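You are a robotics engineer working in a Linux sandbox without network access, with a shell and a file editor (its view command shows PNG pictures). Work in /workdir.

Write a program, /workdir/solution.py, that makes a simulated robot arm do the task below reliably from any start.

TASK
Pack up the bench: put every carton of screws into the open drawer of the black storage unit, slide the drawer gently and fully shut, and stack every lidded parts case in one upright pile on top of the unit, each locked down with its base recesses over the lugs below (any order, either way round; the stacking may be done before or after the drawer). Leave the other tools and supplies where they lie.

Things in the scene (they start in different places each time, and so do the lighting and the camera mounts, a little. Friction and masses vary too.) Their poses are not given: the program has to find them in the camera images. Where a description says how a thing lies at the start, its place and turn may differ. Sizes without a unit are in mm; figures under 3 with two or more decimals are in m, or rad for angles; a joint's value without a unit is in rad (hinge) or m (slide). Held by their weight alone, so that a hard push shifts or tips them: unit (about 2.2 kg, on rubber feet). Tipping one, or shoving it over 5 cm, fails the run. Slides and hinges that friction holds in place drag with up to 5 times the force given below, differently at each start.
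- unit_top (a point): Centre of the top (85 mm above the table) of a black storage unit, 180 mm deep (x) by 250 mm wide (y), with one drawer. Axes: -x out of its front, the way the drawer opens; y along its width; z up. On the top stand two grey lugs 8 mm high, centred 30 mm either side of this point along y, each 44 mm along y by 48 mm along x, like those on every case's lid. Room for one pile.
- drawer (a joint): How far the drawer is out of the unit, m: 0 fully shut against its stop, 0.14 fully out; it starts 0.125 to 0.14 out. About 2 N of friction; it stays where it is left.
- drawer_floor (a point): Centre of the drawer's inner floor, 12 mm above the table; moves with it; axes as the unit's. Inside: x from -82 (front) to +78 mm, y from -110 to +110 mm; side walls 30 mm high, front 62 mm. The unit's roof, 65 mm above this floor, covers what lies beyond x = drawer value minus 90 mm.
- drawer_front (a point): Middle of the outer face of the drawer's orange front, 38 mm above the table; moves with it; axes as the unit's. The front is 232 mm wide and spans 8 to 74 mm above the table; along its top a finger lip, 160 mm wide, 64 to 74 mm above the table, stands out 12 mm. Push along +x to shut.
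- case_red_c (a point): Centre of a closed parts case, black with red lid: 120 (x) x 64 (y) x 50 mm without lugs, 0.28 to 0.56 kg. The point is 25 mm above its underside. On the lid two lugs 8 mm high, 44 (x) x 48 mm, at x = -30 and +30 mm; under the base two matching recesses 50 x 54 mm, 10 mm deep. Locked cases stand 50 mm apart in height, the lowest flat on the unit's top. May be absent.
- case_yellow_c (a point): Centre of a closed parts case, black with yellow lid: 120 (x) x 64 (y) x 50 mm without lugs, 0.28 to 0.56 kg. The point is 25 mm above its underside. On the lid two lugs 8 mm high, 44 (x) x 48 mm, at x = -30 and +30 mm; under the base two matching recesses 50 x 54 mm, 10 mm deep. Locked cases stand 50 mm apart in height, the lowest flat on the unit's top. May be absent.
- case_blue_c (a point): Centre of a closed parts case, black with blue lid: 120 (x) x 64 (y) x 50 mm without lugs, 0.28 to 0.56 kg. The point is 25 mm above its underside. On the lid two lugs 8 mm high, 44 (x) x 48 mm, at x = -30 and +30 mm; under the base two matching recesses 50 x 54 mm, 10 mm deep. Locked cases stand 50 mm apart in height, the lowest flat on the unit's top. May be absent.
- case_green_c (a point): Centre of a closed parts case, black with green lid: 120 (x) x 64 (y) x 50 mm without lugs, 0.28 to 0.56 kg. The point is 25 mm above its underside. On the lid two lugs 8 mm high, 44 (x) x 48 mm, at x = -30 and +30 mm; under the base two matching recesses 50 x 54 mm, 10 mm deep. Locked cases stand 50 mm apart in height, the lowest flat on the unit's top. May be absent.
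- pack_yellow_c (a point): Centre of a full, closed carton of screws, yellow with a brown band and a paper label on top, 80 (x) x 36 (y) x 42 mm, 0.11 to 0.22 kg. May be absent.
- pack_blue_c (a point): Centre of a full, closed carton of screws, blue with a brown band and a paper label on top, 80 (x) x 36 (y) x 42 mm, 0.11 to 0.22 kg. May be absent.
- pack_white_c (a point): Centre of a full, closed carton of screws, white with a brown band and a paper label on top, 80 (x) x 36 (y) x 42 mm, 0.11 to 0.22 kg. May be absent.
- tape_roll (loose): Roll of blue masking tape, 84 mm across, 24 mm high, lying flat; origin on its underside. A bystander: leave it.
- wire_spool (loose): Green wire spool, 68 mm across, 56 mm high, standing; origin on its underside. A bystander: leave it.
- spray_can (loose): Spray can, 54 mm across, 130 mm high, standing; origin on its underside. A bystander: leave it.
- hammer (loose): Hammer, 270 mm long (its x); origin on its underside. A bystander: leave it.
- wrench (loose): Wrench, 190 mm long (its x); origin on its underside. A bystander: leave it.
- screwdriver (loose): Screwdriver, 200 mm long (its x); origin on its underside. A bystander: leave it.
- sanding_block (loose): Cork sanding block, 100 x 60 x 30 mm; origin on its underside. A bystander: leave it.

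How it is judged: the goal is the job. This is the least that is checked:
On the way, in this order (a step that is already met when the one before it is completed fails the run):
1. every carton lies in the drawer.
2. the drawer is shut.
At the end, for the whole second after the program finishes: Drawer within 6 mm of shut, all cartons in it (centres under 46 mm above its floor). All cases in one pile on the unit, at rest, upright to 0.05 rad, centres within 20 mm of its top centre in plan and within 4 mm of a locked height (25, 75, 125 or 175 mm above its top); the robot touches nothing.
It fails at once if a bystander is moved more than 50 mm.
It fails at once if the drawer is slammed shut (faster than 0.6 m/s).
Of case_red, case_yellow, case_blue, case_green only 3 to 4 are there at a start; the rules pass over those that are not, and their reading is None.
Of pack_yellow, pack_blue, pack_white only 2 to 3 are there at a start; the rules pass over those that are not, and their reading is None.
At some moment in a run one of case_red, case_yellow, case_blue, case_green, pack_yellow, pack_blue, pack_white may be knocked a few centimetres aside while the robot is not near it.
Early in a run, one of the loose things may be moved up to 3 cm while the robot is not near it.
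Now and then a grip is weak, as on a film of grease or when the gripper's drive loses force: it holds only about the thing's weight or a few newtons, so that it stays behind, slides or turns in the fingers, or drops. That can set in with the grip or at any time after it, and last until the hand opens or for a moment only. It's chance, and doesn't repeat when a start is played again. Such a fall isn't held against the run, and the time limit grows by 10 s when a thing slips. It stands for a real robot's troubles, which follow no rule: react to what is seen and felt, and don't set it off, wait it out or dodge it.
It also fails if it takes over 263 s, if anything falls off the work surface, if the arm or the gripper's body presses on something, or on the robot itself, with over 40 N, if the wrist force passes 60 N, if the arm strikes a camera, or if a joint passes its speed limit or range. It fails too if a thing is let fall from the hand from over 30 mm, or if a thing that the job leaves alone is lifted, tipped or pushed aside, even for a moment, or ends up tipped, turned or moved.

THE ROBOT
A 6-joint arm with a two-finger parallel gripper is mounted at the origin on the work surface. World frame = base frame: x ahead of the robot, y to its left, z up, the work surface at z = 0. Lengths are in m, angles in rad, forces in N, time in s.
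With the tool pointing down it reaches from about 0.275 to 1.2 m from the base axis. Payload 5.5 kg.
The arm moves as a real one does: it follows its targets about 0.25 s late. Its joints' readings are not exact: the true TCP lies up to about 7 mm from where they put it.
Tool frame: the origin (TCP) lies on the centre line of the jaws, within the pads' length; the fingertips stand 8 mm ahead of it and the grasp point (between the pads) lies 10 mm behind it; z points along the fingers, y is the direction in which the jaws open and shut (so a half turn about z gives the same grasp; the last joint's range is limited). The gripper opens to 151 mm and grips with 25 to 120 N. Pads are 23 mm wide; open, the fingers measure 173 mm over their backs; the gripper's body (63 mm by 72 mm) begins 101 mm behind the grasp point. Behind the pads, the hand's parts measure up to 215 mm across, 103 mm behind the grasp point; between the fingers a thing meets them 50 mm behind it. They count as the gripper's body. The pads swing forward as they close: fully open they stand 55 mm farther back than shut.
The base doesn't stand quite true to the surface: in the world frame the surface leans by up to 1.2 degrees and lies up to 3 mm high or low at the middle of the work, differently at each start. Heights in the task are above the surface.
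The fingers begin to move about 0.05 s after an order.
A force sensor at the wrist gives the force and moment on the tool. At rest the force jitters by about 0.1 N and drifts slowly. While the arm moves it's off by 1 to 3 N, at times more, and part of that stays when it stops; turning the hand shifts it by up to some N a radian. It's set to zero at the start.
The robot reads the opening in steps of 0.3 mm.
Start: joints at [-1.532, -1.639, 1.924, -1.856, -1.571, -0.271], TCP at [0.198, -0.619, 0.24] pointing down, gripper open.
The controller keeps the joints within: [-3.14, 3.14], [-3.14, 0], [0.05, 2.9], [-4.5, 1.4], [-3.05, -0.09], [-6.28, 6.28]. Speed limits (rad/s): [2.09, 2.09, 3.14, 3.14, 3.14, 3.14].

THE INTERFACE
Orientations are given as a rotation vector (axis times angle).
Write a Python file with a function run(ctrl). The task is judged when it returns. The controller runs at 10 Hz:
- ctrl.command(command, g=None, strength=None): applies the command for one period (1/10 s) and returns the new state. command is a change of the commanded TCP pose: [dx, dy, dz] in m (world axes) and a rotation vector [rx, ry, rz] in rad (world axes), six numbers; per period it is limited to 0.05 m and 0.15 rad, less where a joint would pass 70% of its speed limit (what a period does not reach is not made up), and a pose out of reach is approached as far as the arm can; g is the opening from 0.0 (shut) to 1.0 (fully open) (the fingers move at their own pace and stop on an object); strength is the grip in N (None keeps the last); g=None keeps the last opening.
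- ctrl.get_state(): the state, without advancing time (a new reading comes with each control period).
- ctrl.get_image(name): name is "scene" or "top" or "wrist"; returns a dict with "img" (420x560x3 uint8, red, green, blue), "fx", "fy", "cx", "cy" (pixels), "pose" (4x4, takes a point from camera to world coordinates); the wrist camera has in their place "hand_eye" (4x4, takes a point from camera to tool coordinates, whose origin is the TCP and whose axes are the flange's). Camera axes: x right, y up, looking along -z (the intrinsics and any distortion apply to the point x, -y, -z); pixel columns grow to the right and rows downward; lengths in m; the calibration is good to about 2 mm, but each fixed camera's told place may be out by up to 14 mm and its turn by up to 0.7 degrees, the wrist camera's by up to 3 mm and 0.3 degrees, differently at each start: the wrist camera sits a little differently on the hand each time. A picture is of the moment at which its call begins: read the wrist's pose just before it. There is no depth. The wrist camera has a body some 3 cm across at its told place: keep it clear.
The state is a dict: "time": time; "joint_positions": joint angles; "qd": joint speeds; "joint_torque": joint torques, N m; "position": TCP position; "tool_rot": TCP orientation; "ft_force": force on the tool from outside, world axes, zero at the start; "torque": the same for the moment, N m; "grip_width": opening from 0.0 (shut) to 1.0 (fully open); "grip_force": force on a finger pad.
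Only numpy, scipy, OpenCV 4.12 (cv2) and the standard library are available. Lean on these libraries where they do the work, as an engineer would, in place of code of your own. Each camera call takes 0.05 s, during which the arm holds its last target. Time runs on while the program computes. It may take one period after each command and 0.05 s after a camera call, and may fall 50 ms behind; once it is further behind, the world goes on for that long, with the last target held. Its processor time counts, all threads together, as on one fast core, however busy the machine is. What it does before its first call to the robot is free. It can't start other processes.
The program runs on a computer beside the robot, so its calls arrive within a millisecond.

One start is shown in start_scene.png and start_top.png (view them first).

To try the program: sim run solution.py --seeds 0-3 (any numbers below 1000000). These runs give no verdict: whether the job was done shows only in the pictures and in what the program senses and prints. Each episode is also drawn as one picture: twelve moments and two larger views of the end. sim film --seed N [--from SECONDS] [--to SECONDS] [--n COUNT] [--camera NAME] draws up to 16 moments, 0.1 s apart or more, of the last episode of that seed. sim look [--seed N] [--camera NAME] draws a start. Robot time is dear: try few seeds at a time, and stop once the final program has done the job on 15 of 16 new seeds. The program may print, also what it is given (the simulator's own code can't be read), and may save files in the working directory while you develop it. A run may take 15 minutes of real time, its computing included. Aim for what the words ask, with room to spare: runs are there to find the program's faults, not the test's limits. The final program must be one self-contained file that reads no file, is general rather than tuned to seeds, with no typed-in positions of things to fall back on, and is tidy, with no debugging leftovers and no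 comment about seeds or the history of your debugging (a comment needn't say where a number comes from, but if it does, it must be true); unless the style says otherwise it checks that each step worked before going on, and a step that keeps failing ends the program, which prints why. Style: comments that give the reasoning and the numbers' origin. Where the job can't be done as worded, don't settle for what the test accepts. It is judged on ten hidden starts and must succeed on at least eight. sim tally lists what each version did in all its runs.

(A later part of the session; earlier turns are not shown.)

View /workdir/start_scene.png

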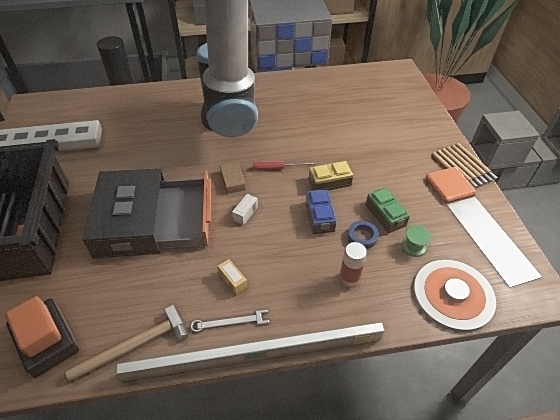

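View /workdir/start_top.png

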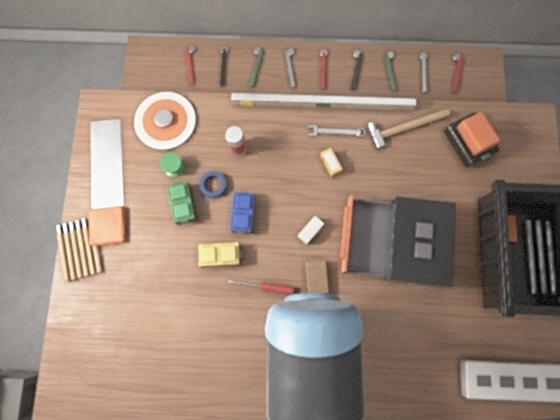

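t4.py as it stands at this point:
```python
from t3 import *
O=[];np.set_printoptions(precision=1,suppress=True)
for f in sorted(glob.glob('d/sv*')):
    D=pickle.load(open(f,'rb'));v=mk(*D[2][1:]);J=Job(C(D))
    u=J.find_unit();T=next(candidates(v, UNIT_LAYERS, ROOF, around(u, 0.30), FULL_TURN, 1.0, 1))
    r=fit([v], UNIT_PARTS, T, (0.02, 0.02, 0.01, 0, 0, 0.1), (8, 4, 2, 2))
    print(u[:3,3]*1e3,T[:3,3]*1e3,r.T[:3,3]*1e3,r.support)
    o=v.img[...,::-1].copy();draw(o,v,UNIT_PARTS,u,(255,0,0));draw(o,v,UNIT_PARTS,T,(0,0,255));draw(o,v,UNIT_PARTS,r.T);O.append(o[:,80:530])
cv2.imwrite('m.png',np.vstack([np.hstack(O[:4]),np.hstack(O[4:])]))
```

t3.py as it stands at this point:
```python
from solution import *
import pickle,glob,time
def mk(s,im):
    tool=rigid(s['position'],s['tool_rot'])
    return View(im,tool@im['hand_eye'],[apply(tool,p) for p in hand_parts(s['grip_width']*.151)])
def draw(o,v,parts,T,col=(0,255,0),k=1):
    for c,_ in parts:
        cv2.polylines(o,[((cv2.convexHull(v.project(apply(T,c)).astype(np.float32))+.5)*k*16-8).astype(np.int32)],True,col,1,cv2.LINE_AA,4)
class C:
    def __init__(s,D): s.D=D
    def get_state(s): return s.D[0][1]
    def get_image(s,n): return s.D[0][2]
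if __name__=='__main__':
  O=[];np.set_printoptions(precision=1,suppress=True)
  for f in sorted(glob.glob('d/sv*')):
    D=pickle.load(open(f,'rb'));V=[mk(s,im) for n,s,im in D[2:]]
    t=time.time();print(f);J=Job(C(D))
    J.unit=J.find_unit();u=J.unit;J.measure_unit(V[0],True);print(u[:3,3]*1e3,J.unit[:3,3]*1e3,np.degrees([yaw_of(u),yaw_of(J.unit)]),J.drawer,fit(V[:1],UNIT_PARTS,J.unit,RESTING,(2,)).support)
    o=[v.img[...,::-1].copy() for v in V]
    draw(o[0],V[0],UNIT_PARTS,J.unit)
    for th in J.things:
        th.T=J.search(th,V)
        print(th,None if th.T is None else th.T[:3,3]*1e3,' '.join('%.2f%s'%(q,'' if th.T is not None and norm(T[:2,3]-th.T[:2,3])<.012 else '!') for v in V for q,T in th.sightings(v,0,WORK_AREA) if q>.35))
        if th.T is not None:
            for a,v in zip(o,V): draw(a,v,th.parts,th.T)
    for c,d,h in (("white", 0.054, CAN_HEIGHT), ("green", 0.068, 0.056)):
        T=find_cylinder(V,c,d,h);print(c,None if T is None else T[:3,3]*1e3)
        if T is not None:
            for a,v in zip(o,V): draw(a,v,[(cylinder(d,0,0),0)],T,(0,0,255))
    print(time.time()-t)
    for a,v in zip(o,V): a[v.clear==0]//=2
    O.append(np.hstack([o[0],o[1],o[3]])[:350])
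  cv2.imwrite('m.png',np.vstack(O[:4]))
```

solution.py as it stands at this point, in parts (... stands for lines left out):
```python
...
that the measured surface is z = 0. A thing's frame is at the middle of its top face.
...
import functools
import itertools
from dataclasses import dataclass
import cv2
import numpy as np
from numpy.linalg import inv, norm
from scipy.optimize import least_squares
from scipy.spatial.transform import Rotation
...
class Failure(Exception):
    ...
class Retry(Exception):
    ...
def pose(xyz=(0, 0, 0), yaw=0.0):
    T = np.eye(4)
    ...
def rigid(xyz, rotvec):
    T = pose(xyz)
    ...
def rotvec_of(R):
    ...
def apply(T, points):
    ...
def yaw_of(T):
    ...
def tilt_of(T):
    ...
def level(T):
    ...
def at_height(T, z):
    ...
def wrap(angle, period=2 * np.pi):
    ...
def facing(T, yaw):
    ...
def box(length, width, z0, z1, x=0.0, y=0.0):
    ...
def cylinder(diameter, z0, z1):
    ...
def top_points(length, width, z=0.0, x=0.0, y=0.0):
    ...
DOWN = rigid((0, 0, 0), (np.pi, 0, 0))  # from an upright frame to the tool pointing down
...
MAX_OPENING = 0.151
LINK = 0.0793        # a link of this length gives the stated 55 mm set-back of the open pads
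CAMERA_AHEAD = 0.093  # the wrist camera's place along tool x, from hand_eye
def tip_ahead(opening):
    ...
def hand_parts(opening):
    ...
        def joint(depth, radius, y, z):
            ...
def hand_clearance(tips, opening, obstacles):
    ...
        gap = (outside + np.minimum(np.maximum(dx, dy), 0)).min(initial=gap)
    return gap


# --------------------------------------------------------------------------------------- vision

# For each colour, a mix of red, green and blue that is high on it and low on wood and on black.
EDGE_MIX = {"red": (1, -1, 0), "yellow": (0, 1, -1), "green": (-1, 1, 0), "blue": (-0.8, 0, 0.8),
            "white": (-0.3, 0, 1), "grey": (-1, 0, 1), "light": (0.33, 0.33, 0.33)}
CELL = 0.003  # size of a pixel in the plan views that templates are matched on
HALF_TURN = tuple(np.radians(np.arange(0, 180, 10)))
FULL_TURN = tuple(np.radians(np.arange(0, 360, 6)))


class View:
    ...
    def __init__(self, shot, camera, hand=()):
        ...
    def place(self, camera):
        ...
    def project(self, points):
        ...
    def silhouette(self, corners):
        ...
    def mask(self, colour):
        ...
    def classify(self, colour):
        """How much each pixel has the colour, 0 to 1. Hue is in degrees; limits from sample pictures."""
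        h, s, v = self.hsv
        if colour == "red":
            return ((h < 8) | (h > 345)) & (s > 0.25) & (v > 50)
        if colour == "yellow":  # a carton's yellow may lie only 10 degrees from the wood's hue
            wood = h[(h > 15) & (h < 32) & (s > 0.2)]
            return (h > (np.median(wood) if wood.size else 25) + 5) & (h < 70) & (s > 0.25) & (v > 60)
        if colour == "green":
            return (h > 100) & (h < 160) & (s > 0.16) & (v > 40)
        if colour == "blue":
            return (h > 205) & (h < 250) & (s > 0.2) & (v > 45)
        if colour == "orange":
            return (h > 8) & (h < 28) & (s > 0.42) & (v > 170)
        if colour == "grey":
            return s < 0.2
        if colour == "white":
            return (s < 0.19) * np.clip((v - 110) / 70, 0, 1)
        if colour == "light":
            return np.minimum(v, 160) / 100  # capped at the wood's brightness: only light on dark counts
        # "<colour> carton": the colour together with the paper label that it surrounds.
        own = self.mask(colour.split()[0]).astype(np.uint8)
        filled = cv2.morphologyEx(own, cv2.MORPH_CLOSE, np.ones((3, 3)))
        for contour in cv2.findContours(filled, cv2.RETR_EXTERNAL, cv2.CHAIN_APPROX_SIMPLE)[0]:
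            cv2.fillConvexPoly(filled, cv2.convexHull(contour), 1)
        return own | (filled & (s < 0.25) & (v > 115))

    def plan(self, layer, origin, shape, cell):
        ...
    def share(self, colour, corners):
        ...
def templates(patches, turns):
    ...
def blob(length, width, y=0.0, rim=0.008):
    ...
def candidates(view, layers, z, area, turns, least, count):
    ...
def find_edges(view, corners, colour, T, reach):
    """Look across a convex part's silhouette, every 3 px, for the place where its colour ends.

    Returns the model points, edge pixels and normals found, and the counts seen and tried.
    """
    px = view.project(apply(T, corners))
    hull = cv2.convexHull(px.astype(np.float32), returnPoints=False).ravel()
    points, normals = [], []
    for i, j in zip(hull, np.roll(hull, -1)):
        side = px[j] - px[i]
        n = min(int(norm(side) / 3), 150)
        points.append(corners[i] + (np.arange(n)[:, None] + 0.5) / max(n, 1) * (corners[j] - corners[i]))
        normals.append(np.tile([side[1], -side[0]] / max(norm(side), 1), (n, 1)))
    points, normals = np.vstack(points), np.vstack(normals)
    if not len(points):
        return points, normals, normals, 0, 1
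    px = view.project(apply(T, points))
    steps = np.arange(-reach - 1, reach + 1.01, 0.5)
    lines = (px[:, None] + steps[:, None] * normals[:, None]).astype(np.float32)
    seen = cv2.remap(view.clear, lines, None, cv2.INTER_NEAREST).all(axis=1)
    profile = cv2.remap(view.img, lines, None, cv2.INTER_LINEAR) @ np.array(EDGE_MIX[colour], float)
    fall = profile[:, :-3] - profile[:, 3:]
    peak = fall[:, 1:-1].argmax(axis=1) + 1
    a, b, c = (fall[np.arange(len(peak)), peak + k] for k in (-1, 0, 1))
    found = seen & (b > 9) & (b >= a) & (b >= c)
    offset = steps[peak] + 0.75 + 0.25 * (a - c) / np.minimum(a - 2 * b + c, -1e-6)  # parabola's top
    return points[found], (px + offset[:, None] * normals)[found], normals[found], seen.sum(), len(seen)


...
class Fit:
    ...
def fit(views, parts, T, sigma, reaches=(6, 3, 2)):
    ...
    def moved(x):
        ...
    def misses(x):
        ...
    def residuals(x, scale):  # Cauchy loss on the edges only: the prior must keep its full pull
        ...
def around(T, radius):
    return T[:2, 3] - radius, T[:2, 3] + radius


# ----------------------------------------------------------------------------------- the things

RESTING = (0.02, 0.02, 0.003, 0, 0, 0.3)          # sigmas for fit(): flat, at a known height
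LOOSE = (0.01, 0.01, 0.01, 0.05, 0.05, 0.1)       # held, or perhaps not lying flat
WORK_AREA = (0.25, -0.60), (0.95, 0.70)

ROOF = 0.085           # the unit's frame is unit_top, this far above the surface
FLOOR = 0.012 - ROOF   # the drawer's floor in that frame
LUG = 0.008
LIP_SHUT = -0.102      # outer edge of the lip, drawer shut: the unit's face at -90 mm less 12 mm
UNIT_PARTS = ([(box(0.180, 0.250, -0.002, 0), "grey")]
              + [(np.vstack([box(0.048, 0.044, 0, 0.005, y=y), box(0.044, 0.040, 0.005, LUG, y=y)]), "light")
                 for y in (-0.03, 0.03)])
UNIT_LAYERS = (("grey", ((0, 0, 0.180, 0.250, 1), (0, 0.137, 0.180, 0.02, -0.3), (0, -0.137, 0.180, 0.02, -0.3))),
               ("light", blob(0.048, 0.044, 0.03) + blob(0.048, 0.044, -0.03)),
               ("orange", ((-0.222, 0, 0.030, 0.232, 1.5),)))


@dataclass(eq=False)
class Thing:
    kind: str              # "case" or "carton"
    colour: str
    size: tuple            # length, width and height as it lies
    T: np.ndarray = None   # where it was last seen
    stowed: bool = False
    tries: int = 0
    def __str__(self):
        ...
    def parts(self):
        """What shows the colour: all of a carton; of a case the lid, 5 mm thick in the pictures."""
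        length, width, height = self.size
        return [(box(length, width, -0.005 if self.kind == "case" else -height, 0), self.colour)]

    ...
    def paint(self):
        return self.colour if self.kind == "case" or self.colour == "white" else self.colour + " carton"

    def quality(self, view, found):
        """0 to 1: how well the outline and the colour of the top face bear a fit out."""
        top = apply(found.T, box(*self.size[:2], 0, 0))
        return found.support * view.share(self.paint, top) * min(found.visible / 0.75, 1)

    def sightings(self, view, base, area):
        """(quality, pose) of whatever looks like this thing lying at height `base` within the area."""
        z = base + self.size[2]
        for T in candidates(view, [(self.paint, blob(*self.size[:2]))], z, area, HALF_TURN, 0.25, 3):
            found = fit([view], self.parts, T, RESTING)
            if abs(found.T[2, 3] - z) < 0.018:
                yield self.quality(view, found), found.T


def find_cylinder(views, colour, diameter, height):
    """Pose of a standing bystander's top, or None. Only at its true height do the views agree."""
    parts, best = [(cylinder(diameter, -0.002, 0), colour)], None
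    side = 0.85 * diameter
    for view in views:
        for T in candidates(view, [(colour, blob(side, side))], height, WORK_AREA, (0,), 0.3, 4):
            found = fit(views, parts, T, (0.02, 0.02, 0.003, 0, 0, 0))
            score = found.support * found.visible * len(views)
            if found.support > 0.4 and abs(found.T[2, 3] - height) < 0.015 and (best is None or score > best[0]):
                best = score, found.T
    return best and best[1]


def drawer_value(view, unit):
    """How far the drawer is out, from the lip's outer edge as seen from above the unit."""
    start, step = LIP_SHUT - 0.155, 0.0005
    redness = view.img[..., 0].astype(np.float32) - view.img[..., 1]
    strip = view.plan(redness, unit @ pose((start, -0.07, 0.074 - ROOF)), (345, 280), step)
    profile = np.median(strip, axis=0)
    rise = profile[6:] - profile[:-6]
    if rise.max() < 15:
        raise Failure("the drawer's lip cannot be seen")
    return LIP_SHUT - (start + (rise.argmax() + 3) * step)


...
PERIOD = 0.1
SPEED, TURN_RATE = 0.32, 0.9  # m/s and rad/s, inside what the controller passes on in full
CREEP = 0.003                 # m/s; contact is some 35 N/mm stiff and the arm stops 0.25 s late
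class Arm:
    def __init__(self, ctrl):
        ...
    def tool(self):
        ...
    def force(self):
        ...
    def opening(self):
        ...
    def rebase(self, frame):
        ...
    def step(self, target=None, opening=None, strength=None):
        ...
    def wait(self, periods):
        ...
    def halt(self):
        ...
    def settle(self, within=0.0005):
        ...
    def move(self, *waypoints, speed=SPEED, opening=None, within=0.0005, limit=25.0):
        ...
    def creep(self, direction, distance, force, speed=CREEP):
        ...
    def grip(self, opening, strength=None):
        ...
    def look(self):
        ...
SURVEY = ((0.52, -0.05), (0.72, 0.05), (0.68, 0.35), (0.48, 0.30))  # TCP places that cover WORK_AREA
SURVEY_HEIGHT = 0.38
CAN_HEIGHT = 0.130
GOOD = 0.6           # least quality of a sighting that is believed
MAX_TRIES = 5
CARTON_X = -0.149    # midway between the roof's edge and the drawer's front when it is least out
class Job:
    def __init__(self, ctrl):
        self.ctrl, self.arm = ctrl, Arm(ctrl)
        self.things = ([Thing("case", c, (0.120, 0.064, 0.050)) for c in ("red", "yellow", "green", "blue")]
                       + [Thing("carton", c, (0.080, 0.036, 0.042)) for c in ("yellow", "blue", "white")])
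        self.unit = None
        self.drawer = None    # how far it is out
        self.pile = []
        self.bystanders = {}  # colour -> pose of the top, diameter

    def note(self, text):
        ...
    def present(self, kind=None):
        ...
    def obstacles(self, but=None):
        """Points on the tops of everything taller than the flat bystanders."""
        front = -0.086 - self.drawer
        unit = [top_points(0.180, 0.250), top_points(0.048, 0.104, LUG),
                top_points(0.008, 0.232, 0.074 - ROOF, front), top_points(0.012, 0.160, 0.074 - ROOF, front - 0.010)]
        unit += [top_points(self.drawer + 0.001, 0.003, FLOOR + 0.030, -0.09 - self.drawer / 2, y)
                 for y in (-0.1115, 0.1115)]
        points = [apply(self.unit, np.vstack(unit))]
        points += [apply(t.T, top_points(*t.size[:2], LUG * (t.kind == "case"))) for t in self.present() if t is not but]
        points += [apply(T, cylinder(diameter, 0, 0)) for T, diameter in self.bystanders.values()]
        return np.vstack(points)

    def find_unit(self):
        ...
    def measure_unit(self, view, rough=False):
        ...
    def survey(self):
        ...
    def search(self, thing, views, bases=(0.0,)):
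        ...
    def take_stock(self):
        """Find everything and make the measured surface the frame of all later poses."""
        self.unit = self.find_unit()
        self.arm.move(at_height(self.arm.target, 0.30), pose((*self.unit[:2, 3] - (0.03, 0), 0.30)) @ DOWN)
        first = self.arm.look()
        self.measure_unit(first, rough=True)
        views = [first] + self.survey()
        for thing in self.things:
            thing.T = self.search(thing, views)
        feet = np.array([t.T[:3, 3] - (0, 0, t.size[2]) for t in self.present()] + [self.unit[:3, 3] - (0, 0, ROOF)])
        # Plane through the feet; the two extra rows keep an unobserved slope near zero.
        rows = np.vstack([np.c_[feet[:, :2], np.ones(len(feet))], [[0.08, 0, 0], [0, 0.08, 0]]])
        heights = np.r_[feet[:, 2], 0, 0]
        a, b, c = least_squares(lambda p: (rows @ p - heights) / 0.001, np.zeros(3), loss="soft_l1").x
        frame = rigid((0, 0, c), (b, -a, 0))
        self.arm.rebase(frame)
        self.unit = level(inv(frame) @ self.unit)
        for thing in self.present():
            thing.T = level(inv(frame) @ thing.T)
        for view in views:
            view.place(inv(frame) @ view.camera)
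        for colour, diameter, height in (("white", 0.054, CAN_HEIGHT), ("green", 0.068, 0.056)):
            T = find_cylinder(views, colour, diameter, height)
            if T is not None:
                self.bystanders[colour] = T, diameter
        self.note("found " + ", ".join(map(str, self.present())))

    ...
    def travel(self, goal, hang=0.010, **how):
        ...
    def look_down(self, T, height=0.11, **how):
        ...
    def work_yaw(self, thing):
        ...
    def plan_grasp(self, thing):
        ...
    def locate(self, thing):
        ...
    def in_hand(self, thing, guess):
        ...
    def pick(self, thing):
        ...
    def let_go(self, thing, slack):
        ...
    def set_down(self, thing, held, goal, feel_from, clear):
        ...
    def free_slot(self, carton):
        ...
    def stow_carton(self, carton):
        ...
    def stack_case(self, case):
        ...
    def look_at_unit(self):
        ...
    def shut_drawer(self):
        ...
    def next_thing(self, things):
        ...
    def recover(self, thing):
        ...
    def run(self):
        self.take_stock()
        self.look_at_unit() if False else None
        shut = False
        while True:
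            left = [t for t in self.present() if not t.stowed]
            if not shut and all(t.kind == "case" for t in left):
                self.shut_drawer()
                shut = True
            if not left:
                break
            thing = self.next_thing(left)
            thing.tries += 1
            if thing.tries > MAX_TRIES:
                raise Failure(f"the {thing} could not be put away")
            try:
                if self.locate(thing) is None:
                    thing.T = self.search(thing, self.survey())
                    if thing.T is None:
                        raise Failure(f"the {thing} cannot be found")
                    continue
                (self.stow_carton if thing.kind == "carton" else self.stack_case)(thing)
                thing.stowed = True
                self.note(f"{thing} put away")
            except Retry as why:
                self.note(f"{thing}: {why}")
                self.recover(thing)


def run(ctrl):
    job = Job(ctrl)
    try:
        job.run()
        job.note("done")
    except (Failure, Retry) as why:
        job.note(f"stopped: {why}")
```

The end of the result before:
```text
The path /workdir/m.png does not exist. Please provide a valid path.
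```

```bash
cd /workdir; sed -i 's|np.tile(\[side\[1\], -side\[0\]\] / max(norm(side), 1)|np.tile(side[::-1] * (1, -1) / max(norm(side), 1)|' solution.py; python3 t4.py
```

View /workdir/m.png

```text
[ 580. -336.   85.] [ 589. -357.   85.] [ 590.5 -355.1   91.2] 0.6356589147286822
[ 532. -321.   85.] [ 517. -324.   85.] [ 517.  -323.6   81.1] 0.6808510638297872
[ 502. -378.   85.] [ 499. -369.   85.] [ 499.5 -368.6   80.6] 0.7272727272727273
[ 523. -339.   85.] [ 535. -345.   85.] [ 538.  -343.7   91.8] 0.7154471544715447
[ 475. -366.   85.] [ 487. -369.   85.] [ 485.1 -370.1   77.8] 0.7587719298245614
[ 511. -369.   85.] [ 505. -366.   85.] [ 512.  -364.1   93.8] 0.7083333333333334
[ 460. -366.   85.] [ 454. -366.   85.] [ 457.3 -366.8   82.6] 0.6683673469387755
[ 478. -354.   85.] [ 472. -345.   85.] [ 477.9 -344.5   91.6] 0.7692307692307693
```

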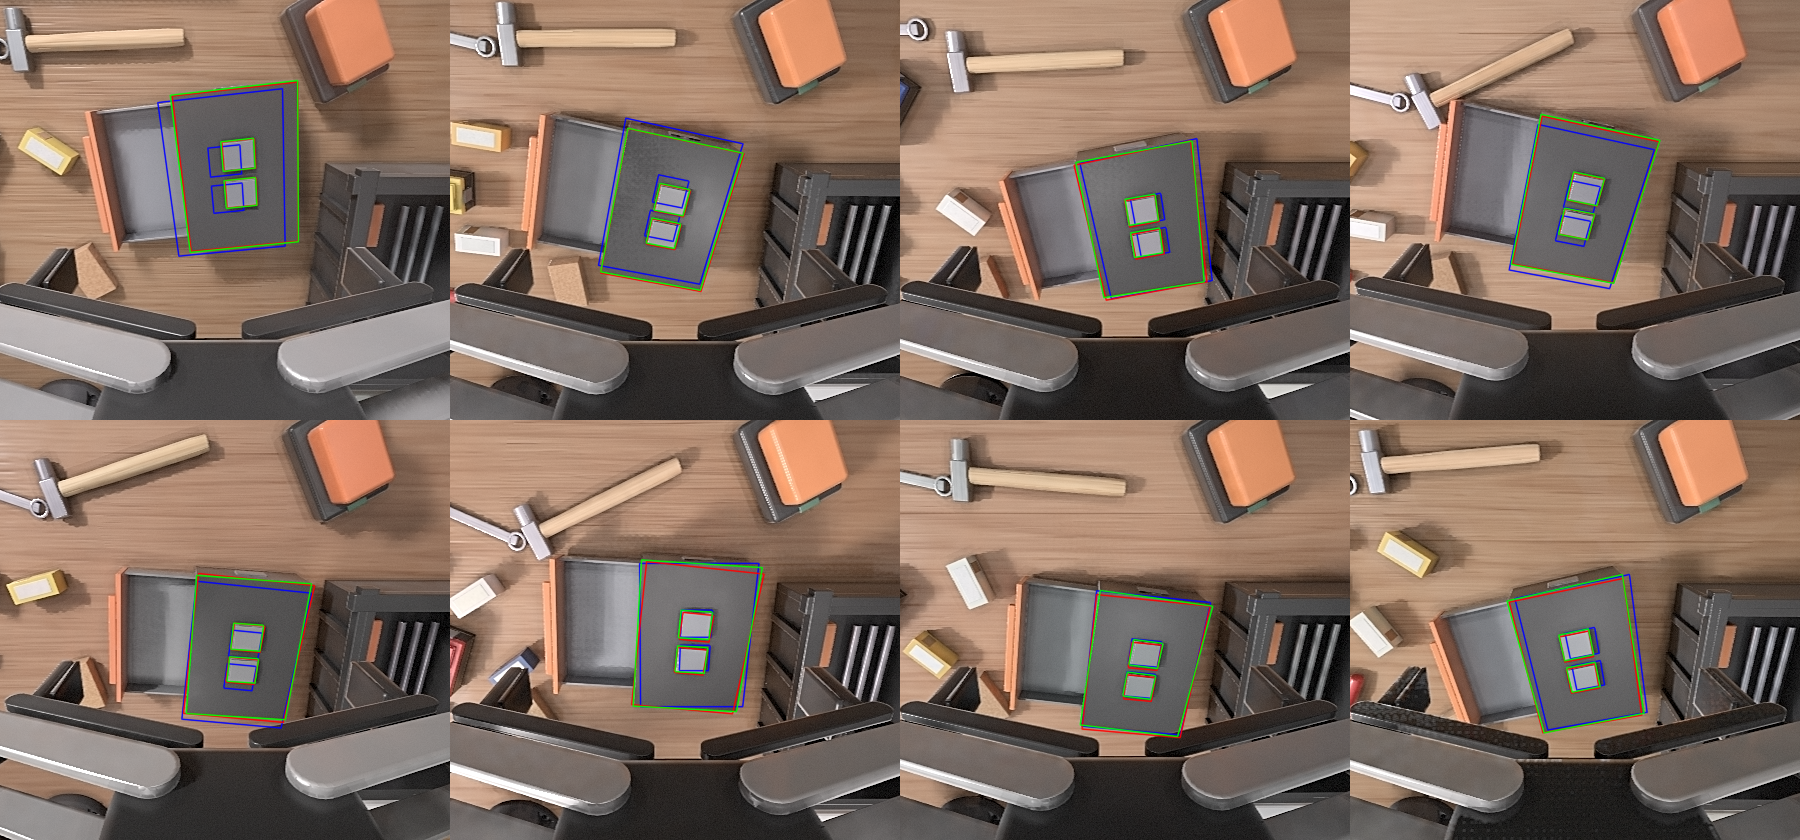

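```bash
cd /workdir; rm m.png; python3 t3.py
```

View /workdir/m.png

```text
d/sv_1.pkl
[ 580. -336.   85.] [ 590.5 -355.1   91.2] [-84.  -83.8] 0.1295 0.6162790697674418
red case [343.9 293.7  52.4] 0.92 0.91
yellow case [663.5 224.1  48.9] 0.94 0.94
green case None 
blue case [516.8 279.8  51.4] 0.96 1.00 1.00
yellow carton [614.1 -39.2  44.7] 0.76 0.98 0.82
blue carton [427.4 126.4  46.2] 0.87 0.69 0.41! 0.86 0.86 0.36!
white carton [615.8  86.2  43.3] 0.94 0.53! 0.90 0.43! 0.51! 0.93 1.00 0.57! 0.96 0.57!
white [741.4 308.2 124.4]
green [616.5 408.5  57.4]
7.875351190567017
d/sv_2.pkl
[ 532. -321.   85.] [ 517.  -323.6   81.1] [-102. -102.] 0.131 0.6851063829787234
red case None 
yellow case [547.5  86.   48.6] 0.93 1.00 1.00 0.94 0.99
green case [428.4 211.2  49.7] 0.53 0.97 1.00 1.00
blue case [561.  330.5  53.8] 0.95 0.57! 0.88 0.98 0.96
yellow carton [638.7 -12.6  43.3] 0.98 0.35! 0.37! 0.37! 0.37! 0.46 0.58
blue carton None 0.38! 0.43! 0.36! 0.37!
white carton [444.2  18.9  41.7] 0.74 0.89 0.49! 0.86 0.69
white [754.2 328.3 131.7]
green [600.4 453.7  61.4]
7.602491140365601
d/sv_3.pkl
[ 502. -378.   85.] [ 499.5 -368.6   80.6] [-78.  -79.5] 0.1285 0.7402597402597403
red case [511.2 308.8  50.2] 0.93 1.00 0.97
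yellow case [603.3 204.8  52.7] 1.00 0.95 0.96 1.00
green case [463.7 183.2  47.4] 0.80 0.97 0.36! 0.86 0.93 0.43! 1.00 0.37!
blue case [686.8  60.8  53.1] 0.96 1.00 0.45! 1.00 0.99 0.40!
yellow carton None 0.37! 0.38! 0.39! 0.38!
blue carton [533.6 120.7  44.3] 0.90 0.84 0.37! 0.86 0.38! 0.94 0.89 0.36!
white carton [503.4 -49.8  41.4] 0.93 0.43! 0.70 0.48! 0.95 0.44! 0.95 0.38! 0.43! 1.00 0.55!
white [695.1 229.7 135.3]
green [593.3 421.8  61.4]
8.588469982147217
d/sv_4.pkl
[ 523. -339.   85.] [ 538.  -343.7   91.8] [-102.  -101.9] 0.131 0.7195121951219512
red case [503.2 506.1  52.5] 0.78 0.39! 1.00 0.52! 1.00
yellow case [599.5 276.4  49.7] 0.97 0.98 1.00 1.00
green case None 
blue case [394.9 406.4  52. ] 0.92 0.49! 0.70 0.93
yellow carton [588.8  65.1  45.6] 0.81 0.50! 0.37! 0.36! 0.44 0.37! 0.40! 0.40
blue carton [537.4 162.1  45.1] 0.67 0.73 0.73 0.73 0.89
white carton [479.4  38.2  45.4] 0.73 0.63! 0.83 0.83 0.58! 0.48! 0.72 0.50!
white None
green [625.5 543.8  57.8]
8.120932817459106
d/sv_5.pkl
[ 475. -366.   85.] [ 485.1 -370.1   77.8] [-96.  -94.2] 0.1275 0.7543859649122807
red case [553.9 318.9  51.3] 0.97 0.98 1.00
yellow case None 
green case [412.8 371.9  52. ] 0.83 0.45! 0.94 1.00
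blue case [604.9 131.2  48.8] 0.59! 0.70! 1.00 0.97 0.96 0.99
yellow carton [584.7 -13.6  40.9] 0.65 1.00 0.80 0.42!
blue carton None 0.40! 0.48! 0.37!
white carton [477.  164.6  42.6] 0.93 0.41! 0.80 0.46! 0.98 0.88 1.00 0.46!
white [783.4 301.3 129.9]
green [649.6 433.4  62.1]
8.237961053848267
d/sv_6.pkl
Traceback (most recent call last):
  File "/workdir/t3.py", line 18, in <module>
    J.unit=J.find_unit();u=J.unit;J.measure_unit(V[0],True);print(u[:3,3]*1e3,J.unit[:3,3]*1e3,np.degrees([yaw_of(u),yaw_of(J.unit)]),J.drawer,fit(V[:1],UNIT_PARTS,J.unit,RESTING,(2,)).support)
                                  ~~~~~~~~~~~~~~^^^^^^^^^^^
  File "/workdir/solution.py", line 584, in measure_unit
    self.drawer = max(drawer_value(view, self.unit), 0)
                      ~~~~~~~~~~~~^^^^^^^^^^^^^^^^^
  File "/workdir/solution.py", line 410, in drawer_value
    raise Failure("the drawer's lip cannot be seen")
solution.Failure: the drawer's lip cannot be seen
```

```text
The path /workdir/m.png does not exist. Please provide a valid path.
```

```bash
cd /workdir; cat > t5.py <<'E'
from t3 import *
O=[];np.set_printoptions(precision=0,suppress=True,linewidth=200)
for f,p,nm in (('2',(.6387,-.0126),4),('4',(.5888,.065),4),('4',(.5374,.162),5),('4',(.479,.038),6)):
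    D=pickle.load(open(f'd/sv_{f}.pkl','rb'));V=[mk(s,im) for n,s,im in D[2:]];J=Job(C(D));th=J.things[nm];R=[]
    for v in V:
        u=v.project(np.array([[*p,.03]]))[0].astype(int).clip(40,500);sl=np.s_[u[1]-40:u[1]+40,u[0]-40:u[0]+40]
        o=cv2.resize(v.img[...,::-1],None,fx=3,fy=3,interpolation=cv2.INTER_CUBIC)
        for q,T in th.sightings(v,0,WORK_AREA): draw(o,v,th.parts,T,k=3)
        a=o[u[1]*3-120:u[1]*3+120,u[0]*3-120:u[0]*3+120];m=cv2.resize((v.mask(th.paint)[sl]*255).astype(np.uint8),(120,120),interpolation=0)
        R+=[a,np.vstack([np.dstack([m]*3),np.zeros((120,120,3),np.uint8)])]
    O.append(np.hstack(R))
cv2.imwrite('m.png',np.vstack(O))
for f in '126':
    D=pickle.load(open(f'd/sv_{f}.pkl','rb'));v=mk(*D[2][1:]);J=Job(C(D))
    u=J.find_unit();T=next(candidates(v, UNIT_LAYERS, ROOF, around(u, 0.30), FULL_TURN, 1.0, 1))
    T=fit([v], UNIT_PARTS, T, (0.02, 0.02, 0.01, 0, 0, 0.1), (8, 4, 2, 2)).T
    print(np.median(v.plan(v.img,T@pose((-.255,-.07,-.011)),(25,70),.002),axis=0).T)
E
python3 t5.py
```

View /workdir/m.png

```text
[[175. 173. 168. 167. 163. 159. 162. 159. 165. 169. 172. 180. 216. 242. 243. 245. 243. 212. 220. 249. 249. 223. 130. 111. 111.]
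 [139. 136. 132. 130. 127. 125. 127. 124. 129. 131. 129. 129. 152. 168. 164. 163. 161. 131. 139. 169. 173. 156.  76.  66.  73.]
 [105. 105. 102. 102.  98.  98. 100. 100. 104. 105. 103. 100. 121. 133. 129. 128. 126.  96. 104. 135. 140. 128.  53.  50.  60.]]
[[188. 190. 189. 190. 189. 188. 190. 190. 190. 198. 243. 251. 249. 251. 251. 225. 228. 255. 255. 241. 165. 133. 134. 133. 129.]
 [149. 150. 149. 149. 150. 149. 149. 148. 144. 145. 182. 181. 170. 170. 170. 146. 150. 179. 179. 172. 106.  85.  92.  94.  92.]
 [120. 121. 122. 122. 123. 121. 122. 121. 116. 114. 146. 142. 130. 129. 129. 105. 109. 139. 141. 138.  79.  64.  75.  79.  79.]]
[[204. 202. 198. 199. 199. 199. 202. 237. 254. 253. 254. 255. 232. 224. 255. 255. 246. 154. 108. 111. 109. 105.  98.  87.  78.]
 [164. 162. 159. 158. 158. 155. 153. 181. 192. 180. 179. 179. 155. 149. 186. 187. 183. 101.  66.  77.  79.  78.  73.  66.  62.]
 [139. 138. 135. 135. 133. 130. 126. 149. 157. 143. 140. 140. 116. 111. 147. 151. 151.  76.  49.  64.  68.  68.  65.  59.  58.]]
```

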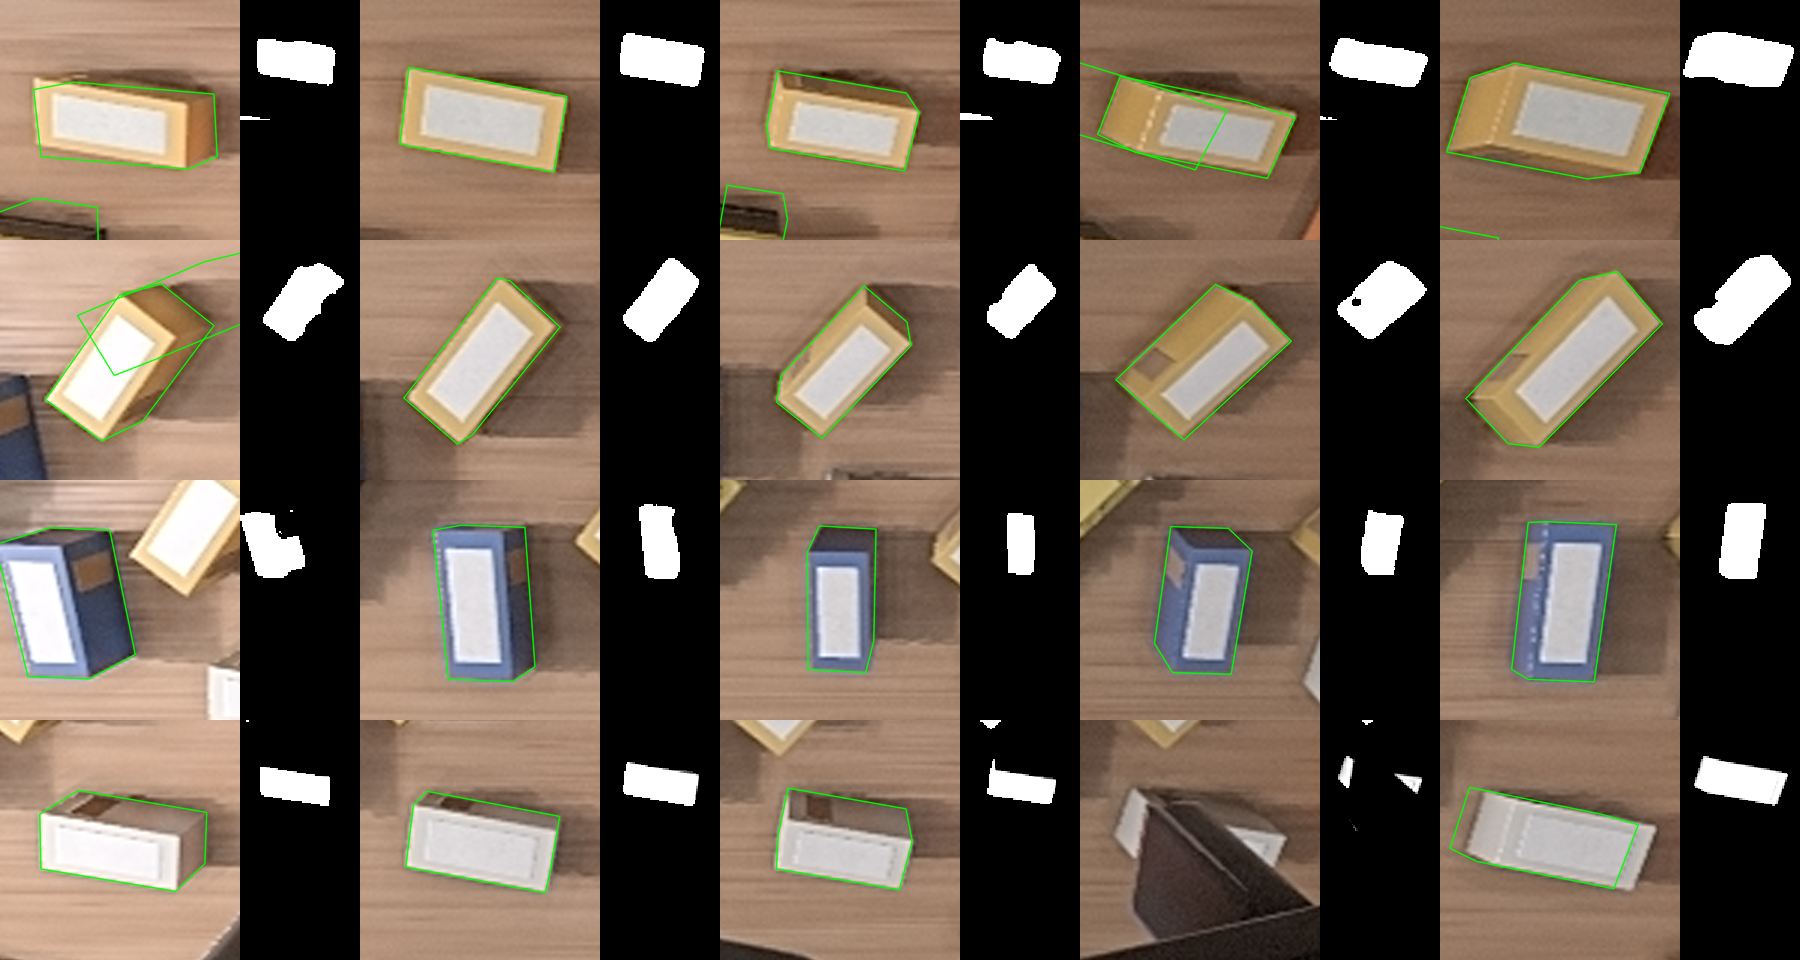

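```bash
cd /workdir; python3 - <<'E'
s=open('solution.py').read()
def rep(a,b,n=1):
    global s
    assert s.count(a)>=1,a
    s=s.replace(a,b)
def cut(a,b,new=''):
    global s
    i=s.index(a);j=s.index(b,i);s=s[:i]+new+s[j:]
rep('"yellow": (0, 1, -1)','"yellow": (0, 1, -0.6)')
rep('(h > 8) & (h < 28) & (s > 0.42) & (v > 170)','(h > 8) & (h < 28) & (s * v > 92) & (v > 170)')
cut('def find_cylinder','def drawer_value')
cut('    redness = view','    if rise.max()','''    strip = unit @ pose((start, -0.07, 0.074 - ROOF)), (360, 280), step
    redness = np.median(view.plan(view.img @ np.array([1, -0.4, 0]), *strip), axis=0)
    orange = view.plan(view.mask("orange"), *strip).mean(axis=0)
    rise = (redness[6:-8] - redness[:-14]) * orange[14:]  # a step up, with orange just behind it
''')
rep("if rise.max() < 15","if rise.max() < 8")
rep('''    kind: str              # "case" or "carton"''','''    kind: str              # "case", "carton" or, for a tall bystander, "cylinder"''')
rep('''        return [(box(length, width, -0.005 if self.kind == "case" else -height, 0), self.colour)]
''','''        if self.kind == "cylinder":
            return [(cylinder(width, -0.002, 0), self.colour)]
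        return [(box(length, width, -0.005 if self.kind == "case" else -height, 0), self.colour)]
''')
rep('''self.colour if self.kind == "case" or self.colour == "white" else self.colour + " carton"''','''str(self) if self.kind == "carton" and self.colour != "white" else self.colour''')
rep('''        top = apply(found.T, box(*self.size[:2], 0, 0))
''','''        top = apply(found.T, self.parts[0][0][1::2])
''')
rep('''        for T in candidates(view, [(self.paint, blob(*self.size[:2]))], z, area, HALF_TURN, 0.25, 3):
''','''        scale, turns, count = (0.88, (0,), 6) if self.kind == "cylinder" else (1, HALF_TURN, 3)
        layers = [(self.paint, blob(scale * self.size[0], scale * self.size[1]))]
        for T in candidates(view, layers, z, area, turns, 0.25, count):
''')
rep('''        self.bystanders = {}  # colour -> pose of the top, diameter
''','''        self.bystanders = [Thing("cylinder", "white", (0.054, 0.054, CAN_HEIGHT)),  # spray can
                           Thing("cylinder", "green", (0.068, 0.068, 0.056))]       # wire spool
''')
rep("[apply(T, cylinder(diameter, 0, 0)) for T, diameter in self.bystanders.values()]","[apply(t.T, t.parts[0][0]) for t in self.bystanders if t.T is not None]")
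cut('        for colour, diameter, height in','        self.note("found','''        for bystander in self.bystanders:
            bystander.T = self.search(bystander, views)
''')
rep('''        self.look_at_unit() if False else None
''','')
open('solution.py','w').write(s)
s=open('t3.py').read()
cut("    for c,d,h in","    print(time")
rep("in J.things:","in J.things+J.bystanders:")
open('t3.py','w').write(s)
E
python3 t3.py
cat > mkdev.py <<'E'
# development build: the solution plus a recorder of pictures and states
s=open('solution.py').read().replace('def run(ctrl):\n    job','def run_solution(ctrl):\n    job')
s+='''
import pickle,sys,traceback
class Rec:
    def __init__(s,c): s.c=c;s.S=[];s.I=[]
    def command(s,*a,**k):
        r=s.c.command(*a,**k);s.S.append(r);return r
    def get_state(s): return s.c.get_state()
    def get_image(s,n):
        st=s.c.get_state();r=s.c.get_image(n);s.I.append((n,st,r,[sys._getframe(k).f_code.co_name for k in (2,3)]));return r
def run(ctrl):
    r=Rec(ctrl)
    try: run_solution(r)
    finally:
        k=int(abs(r.I[0][2]["pose"][0,3])*1e6);pickle.dump((r.I,r.S),open(f"d/r_{k}.pkl","wb"));print("KEY",k)
'''
open('dev.py','w').write(s)
E
cat > go.sh <<'E'
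python3 mkdev.py; sim run dev.py --seeds $1 > o.txt 2>&1
awk '/^seed [0-9]+:/{s=$2; sub(":","",s)} /KEY/{print "mv d/r_"$2".pkl d/run_"s".pkl"}' o.txt | sh
grep -v -e KEY -e printed: o.txt
E
```

View /workdir/m.png

```text
d/sv_1.pkl
[ 580. -336.   85.] [ 590.5 -355.1   91.2] [-84.  -83.8] 0.1295 0.6162790697674418
red case [343.9 293.7  52.4] 0.92 0.91
yellow case [663.4 224.   49.8] 0.98 0.99
green case None 
blue case [516.8 279.8  51.4] 0.96 1.00 1.00
yellow carton [614.2 -39.3  43.4] 0.94 1.00 0.38! 0.36! 0.66 0.38! 0.42!
blue carton [427.4 126.4  46.2] 0.87 0.69 0.41! 0.86 0.86 0.36!
white carton [615.8  86.2  43.3] 0.94 0.53! 0.90 0.43! 0.51! 0.93 1.00 0.57! 0.96 0.57!
white cylinder None 0.39! 0.44!
green cylinder [616.5 408.5  57.3] 0.49! 0.80 0.41! 0.65 0.75
8.365959167480469
d/sv_2.pkl
[ 532. -321.   85.] [ 517.  -323.6   81.1] [-102. -102.] 0.134 0.6851063829787234
red case None 
yellow case [547.5  86.2  49.7] 0.84 1.00 0.70 0.87 0.87
green case [428.4 211.2  49.7] 0.53 0.97 1.00 1.00
blue case [561.  330.5  53.8] 0.95 0.57! 0.88 0.98 0.96
yellow carton [638.6 -12.5  43.5] 0.80 0.36! 1.00 0.35! 0.36! 0.39! 0.37! 0.91 0.72 0.36! 0.71 0.46!
blue carton None 0.38! 0.43! 0.36! 0.37!
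white carton [444.2  18.9  41.7] 0.74 0.89 0.49! 0.86 0.69
white cylinder [754.6 330.8 130.1] 0.80 0.48! 0.36
green cylinder [600.4 453.6  62.1] 0.37! 0.36! 0.95 0.37! 0.72 0.70 0.37!
8.251838445663452
d/sv_3.pkl
[ 502. -381.   85.] [ 499.5 -368.6   80.6] [-78.  -79.5] 0.129 0.7402597402597403
red case [511.2 308.8  50.2] 0.93 1.00 0.97
yellow case [603.3 205.1  53.9] 0.91 0.97 0.93 1.00
green case [463.7 183.2  47.4] 0.80 0.97 0.36! 0.86 0.93 0.43! 1.00 0.37!
blue case [686.8  60.8  53.1] 0.96 1.00 0.45! 1.00 0.99 0.40!
yellow carton None 0.42! 0.36! 0.38! 0.40! 0.39!
blue carton [533.6 120.7  44.3] 0.90 0.84 0.37! 0.86 0.38! 0.94 0.89 0.36!
white carton [503.4 -49.8  41.4] 0.93 0.43! 0.70 0.48! 0.95 0.44! 0.95 0.38! 0.43! 1.00 0.55!
white cylinder [696.3 235.2 128.1] 0.77 0.74 0.59 0.48!
green cylinder [593.3 421.6  62.2] 0.37! 0.35! 0.96 0.44! 0.78 0.37! 0.80
8.883912086486816
d/sv_4.pkl
[ 523. -342.   85.] [ 538.  -343.7   91.8] [-102.  -101.9] 0.134 0.7195121951219512
red case [503.2 506.1  52.5] 0.78 0.39! 1.00 0.52! 1.00
yellow case [599.3 276.5  50.1] 0.91 0.94 1.00 1.00
green case None 
blue case [394.9 406.4  52. ] 0.92 0.49! 0.70 0.93
yellow carton [588.6  64.8  44.4] 0.68 0.68 0.35! 0.50! 0.95 0.42! 0.40! 0.98 0.39! 0.40! 0.98
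blue carton [537.4 162.1  45.1] 0.67 0.73 0.73 0.73 0.89
white carton [479.4  38.2  45.4] 0.73 0.63! 0.83 0.83 0.58! 0.48! 0.72 0.50!
white cylinder [746.4 277.3 129.3] 0.39! 0.68 0.45! 0.54 0.54!
green cylinder [625.4 543.7  58.2] 0.50! 0.81 0.66
8.769396781921387
d/sv_5.pkl
[ 475. -366.   85.] [ 485.1 -370.1   77.8] [-96.  -94.2] 0.1275 0.7543859649122807
red case [553.9 318.9  51.3] 0.97 0.98 1.00
yellow case None 
green case [412.8 371.9  52. ] 0.83 0.45! 0.94 1.00
blue case [604.9 131.2  48.8] 0.59! 0.70! 1.00 0.97 0.96 0.99
yellow carton [585.2 -13.5  41.1] 0.51! 1.00 1.00 0.46! 0.51!
blue carton None 0.40! 0.48! 0.37!
white carton [477.  164.6  42.6] 0.93 0.41! 0.80 0.46! 0.98 0.88 1.00 0.46!
white cylinder [783.3 301.5 129.1] 0.67 0.37! 0.43! 0.38
green cylinder [649.6 433.   62.8] 0.47! 0.44! 0.93 0.48! 0.72 0.74 0.37!
8.743970155715942
d/sv_6.pkl
[ 511. -369.   85.] [ 512.  -364.1   93.8] [-90.  -93.6] 0.1395 0.7083333333333334
red case [450.6  83.   54.6] 0.65 0.97 0.84 0.97
yellow case [460.  484.5  58.9] 0.64 0.48! 0.93
green case None 
blue case [500.4 325.1  57. ] 0.92 0.43! 1.00 0.93
yellow carton [609.  119.1  48.1] 0.77 0.43! 0.47! 0.66 0.40! 0.87 0.36! 0.35! 0.85
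blue carton [430.3 -42.8  48.7] 0.80 0.86 0.38!
white carton [572.1   6.   48.1] 0.94 0.35! 1.00 0.62! 0.84 0.53! 0.84 0.87
white cylinder [746.5 262.1 134.3] 0.39! 0.46! 0.83 0.78
green cylinder [607.9 405.8  63.8] 0.45! 0.90 0.53! 0.81 0.71
8.328171014785767
d/sv_7.pkl
[ 460. -366.   85.] [ 457.3 -366.8   82.6] [-96.  -98.1] 0.131 0.673469387755102
red case None 
yellow case [479.3 241.   56.1] 1.00 0.98 0.99
green case [339.3 283.1  52.8] 0.80 0.36! 0.44 0.99
blue case [549.6 116.7  53.2] 0.92 1.00 1.00 0.46! 0.99 0.97
yellow carton [460.   16.5  45.1] 0.83 0.48! 0.87 0.56 0.39! 0.38! 0.40!
blue carton None 0.39! 0.37! 0.37! 0.37!
white carton [596.4 -74.7  45. ] 0.84 1.00 1.00 0.86 0.42! 0.86
white cylinder [778.  279.1 132.4] 0.87 0.40 0.43!
green cylinder [643.6 430.4  67.8] 0.64 0.53! 0.66 0.40! 0.40! 0.72
8.353811264038086
d/sv_8.pkl
[ 478. -354.   85.] [ 477.9 -344.5   91.6] [-78.  -76.9] 0.135 0.7782805429864253
red case [383.7 188.6  49.1] 0.54 0.42! 1.00 0.62 0.90 0.42!
yellow case [535.  377.6  52.8] 0.51 1.00 1.00
green case [661.5 253.7  51.2] 0.94 1.00 0.98 0.97
blue case [558.5 180.2  51. ] 0.96 0.98 0.43! 0.97 0.97
yellow carton [641.4 -59.6  44.8] 0.83 1.00 0.37! 0.45! 0.37! 0.42! 0.37!
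blue carton [647.2 115.1  44.9] 0.59 0.38! 0.64 0.35! 0.45! 0.63 0.99 0.37!
white carton [503.3  19.4  44.1] 0.90 0.73! 0.89 0.45! 0.52! 0.88 0.50! 0.35! 1.00 0.49!
white cylinder [752.9 261.8 131.3] 0.65 0.51! 0.50
green cylinder [667.5 410.   56.5] 0.35! 0.37! 0.60 0.72 0.40! 0.37! 0.52
9.367428064346313
```

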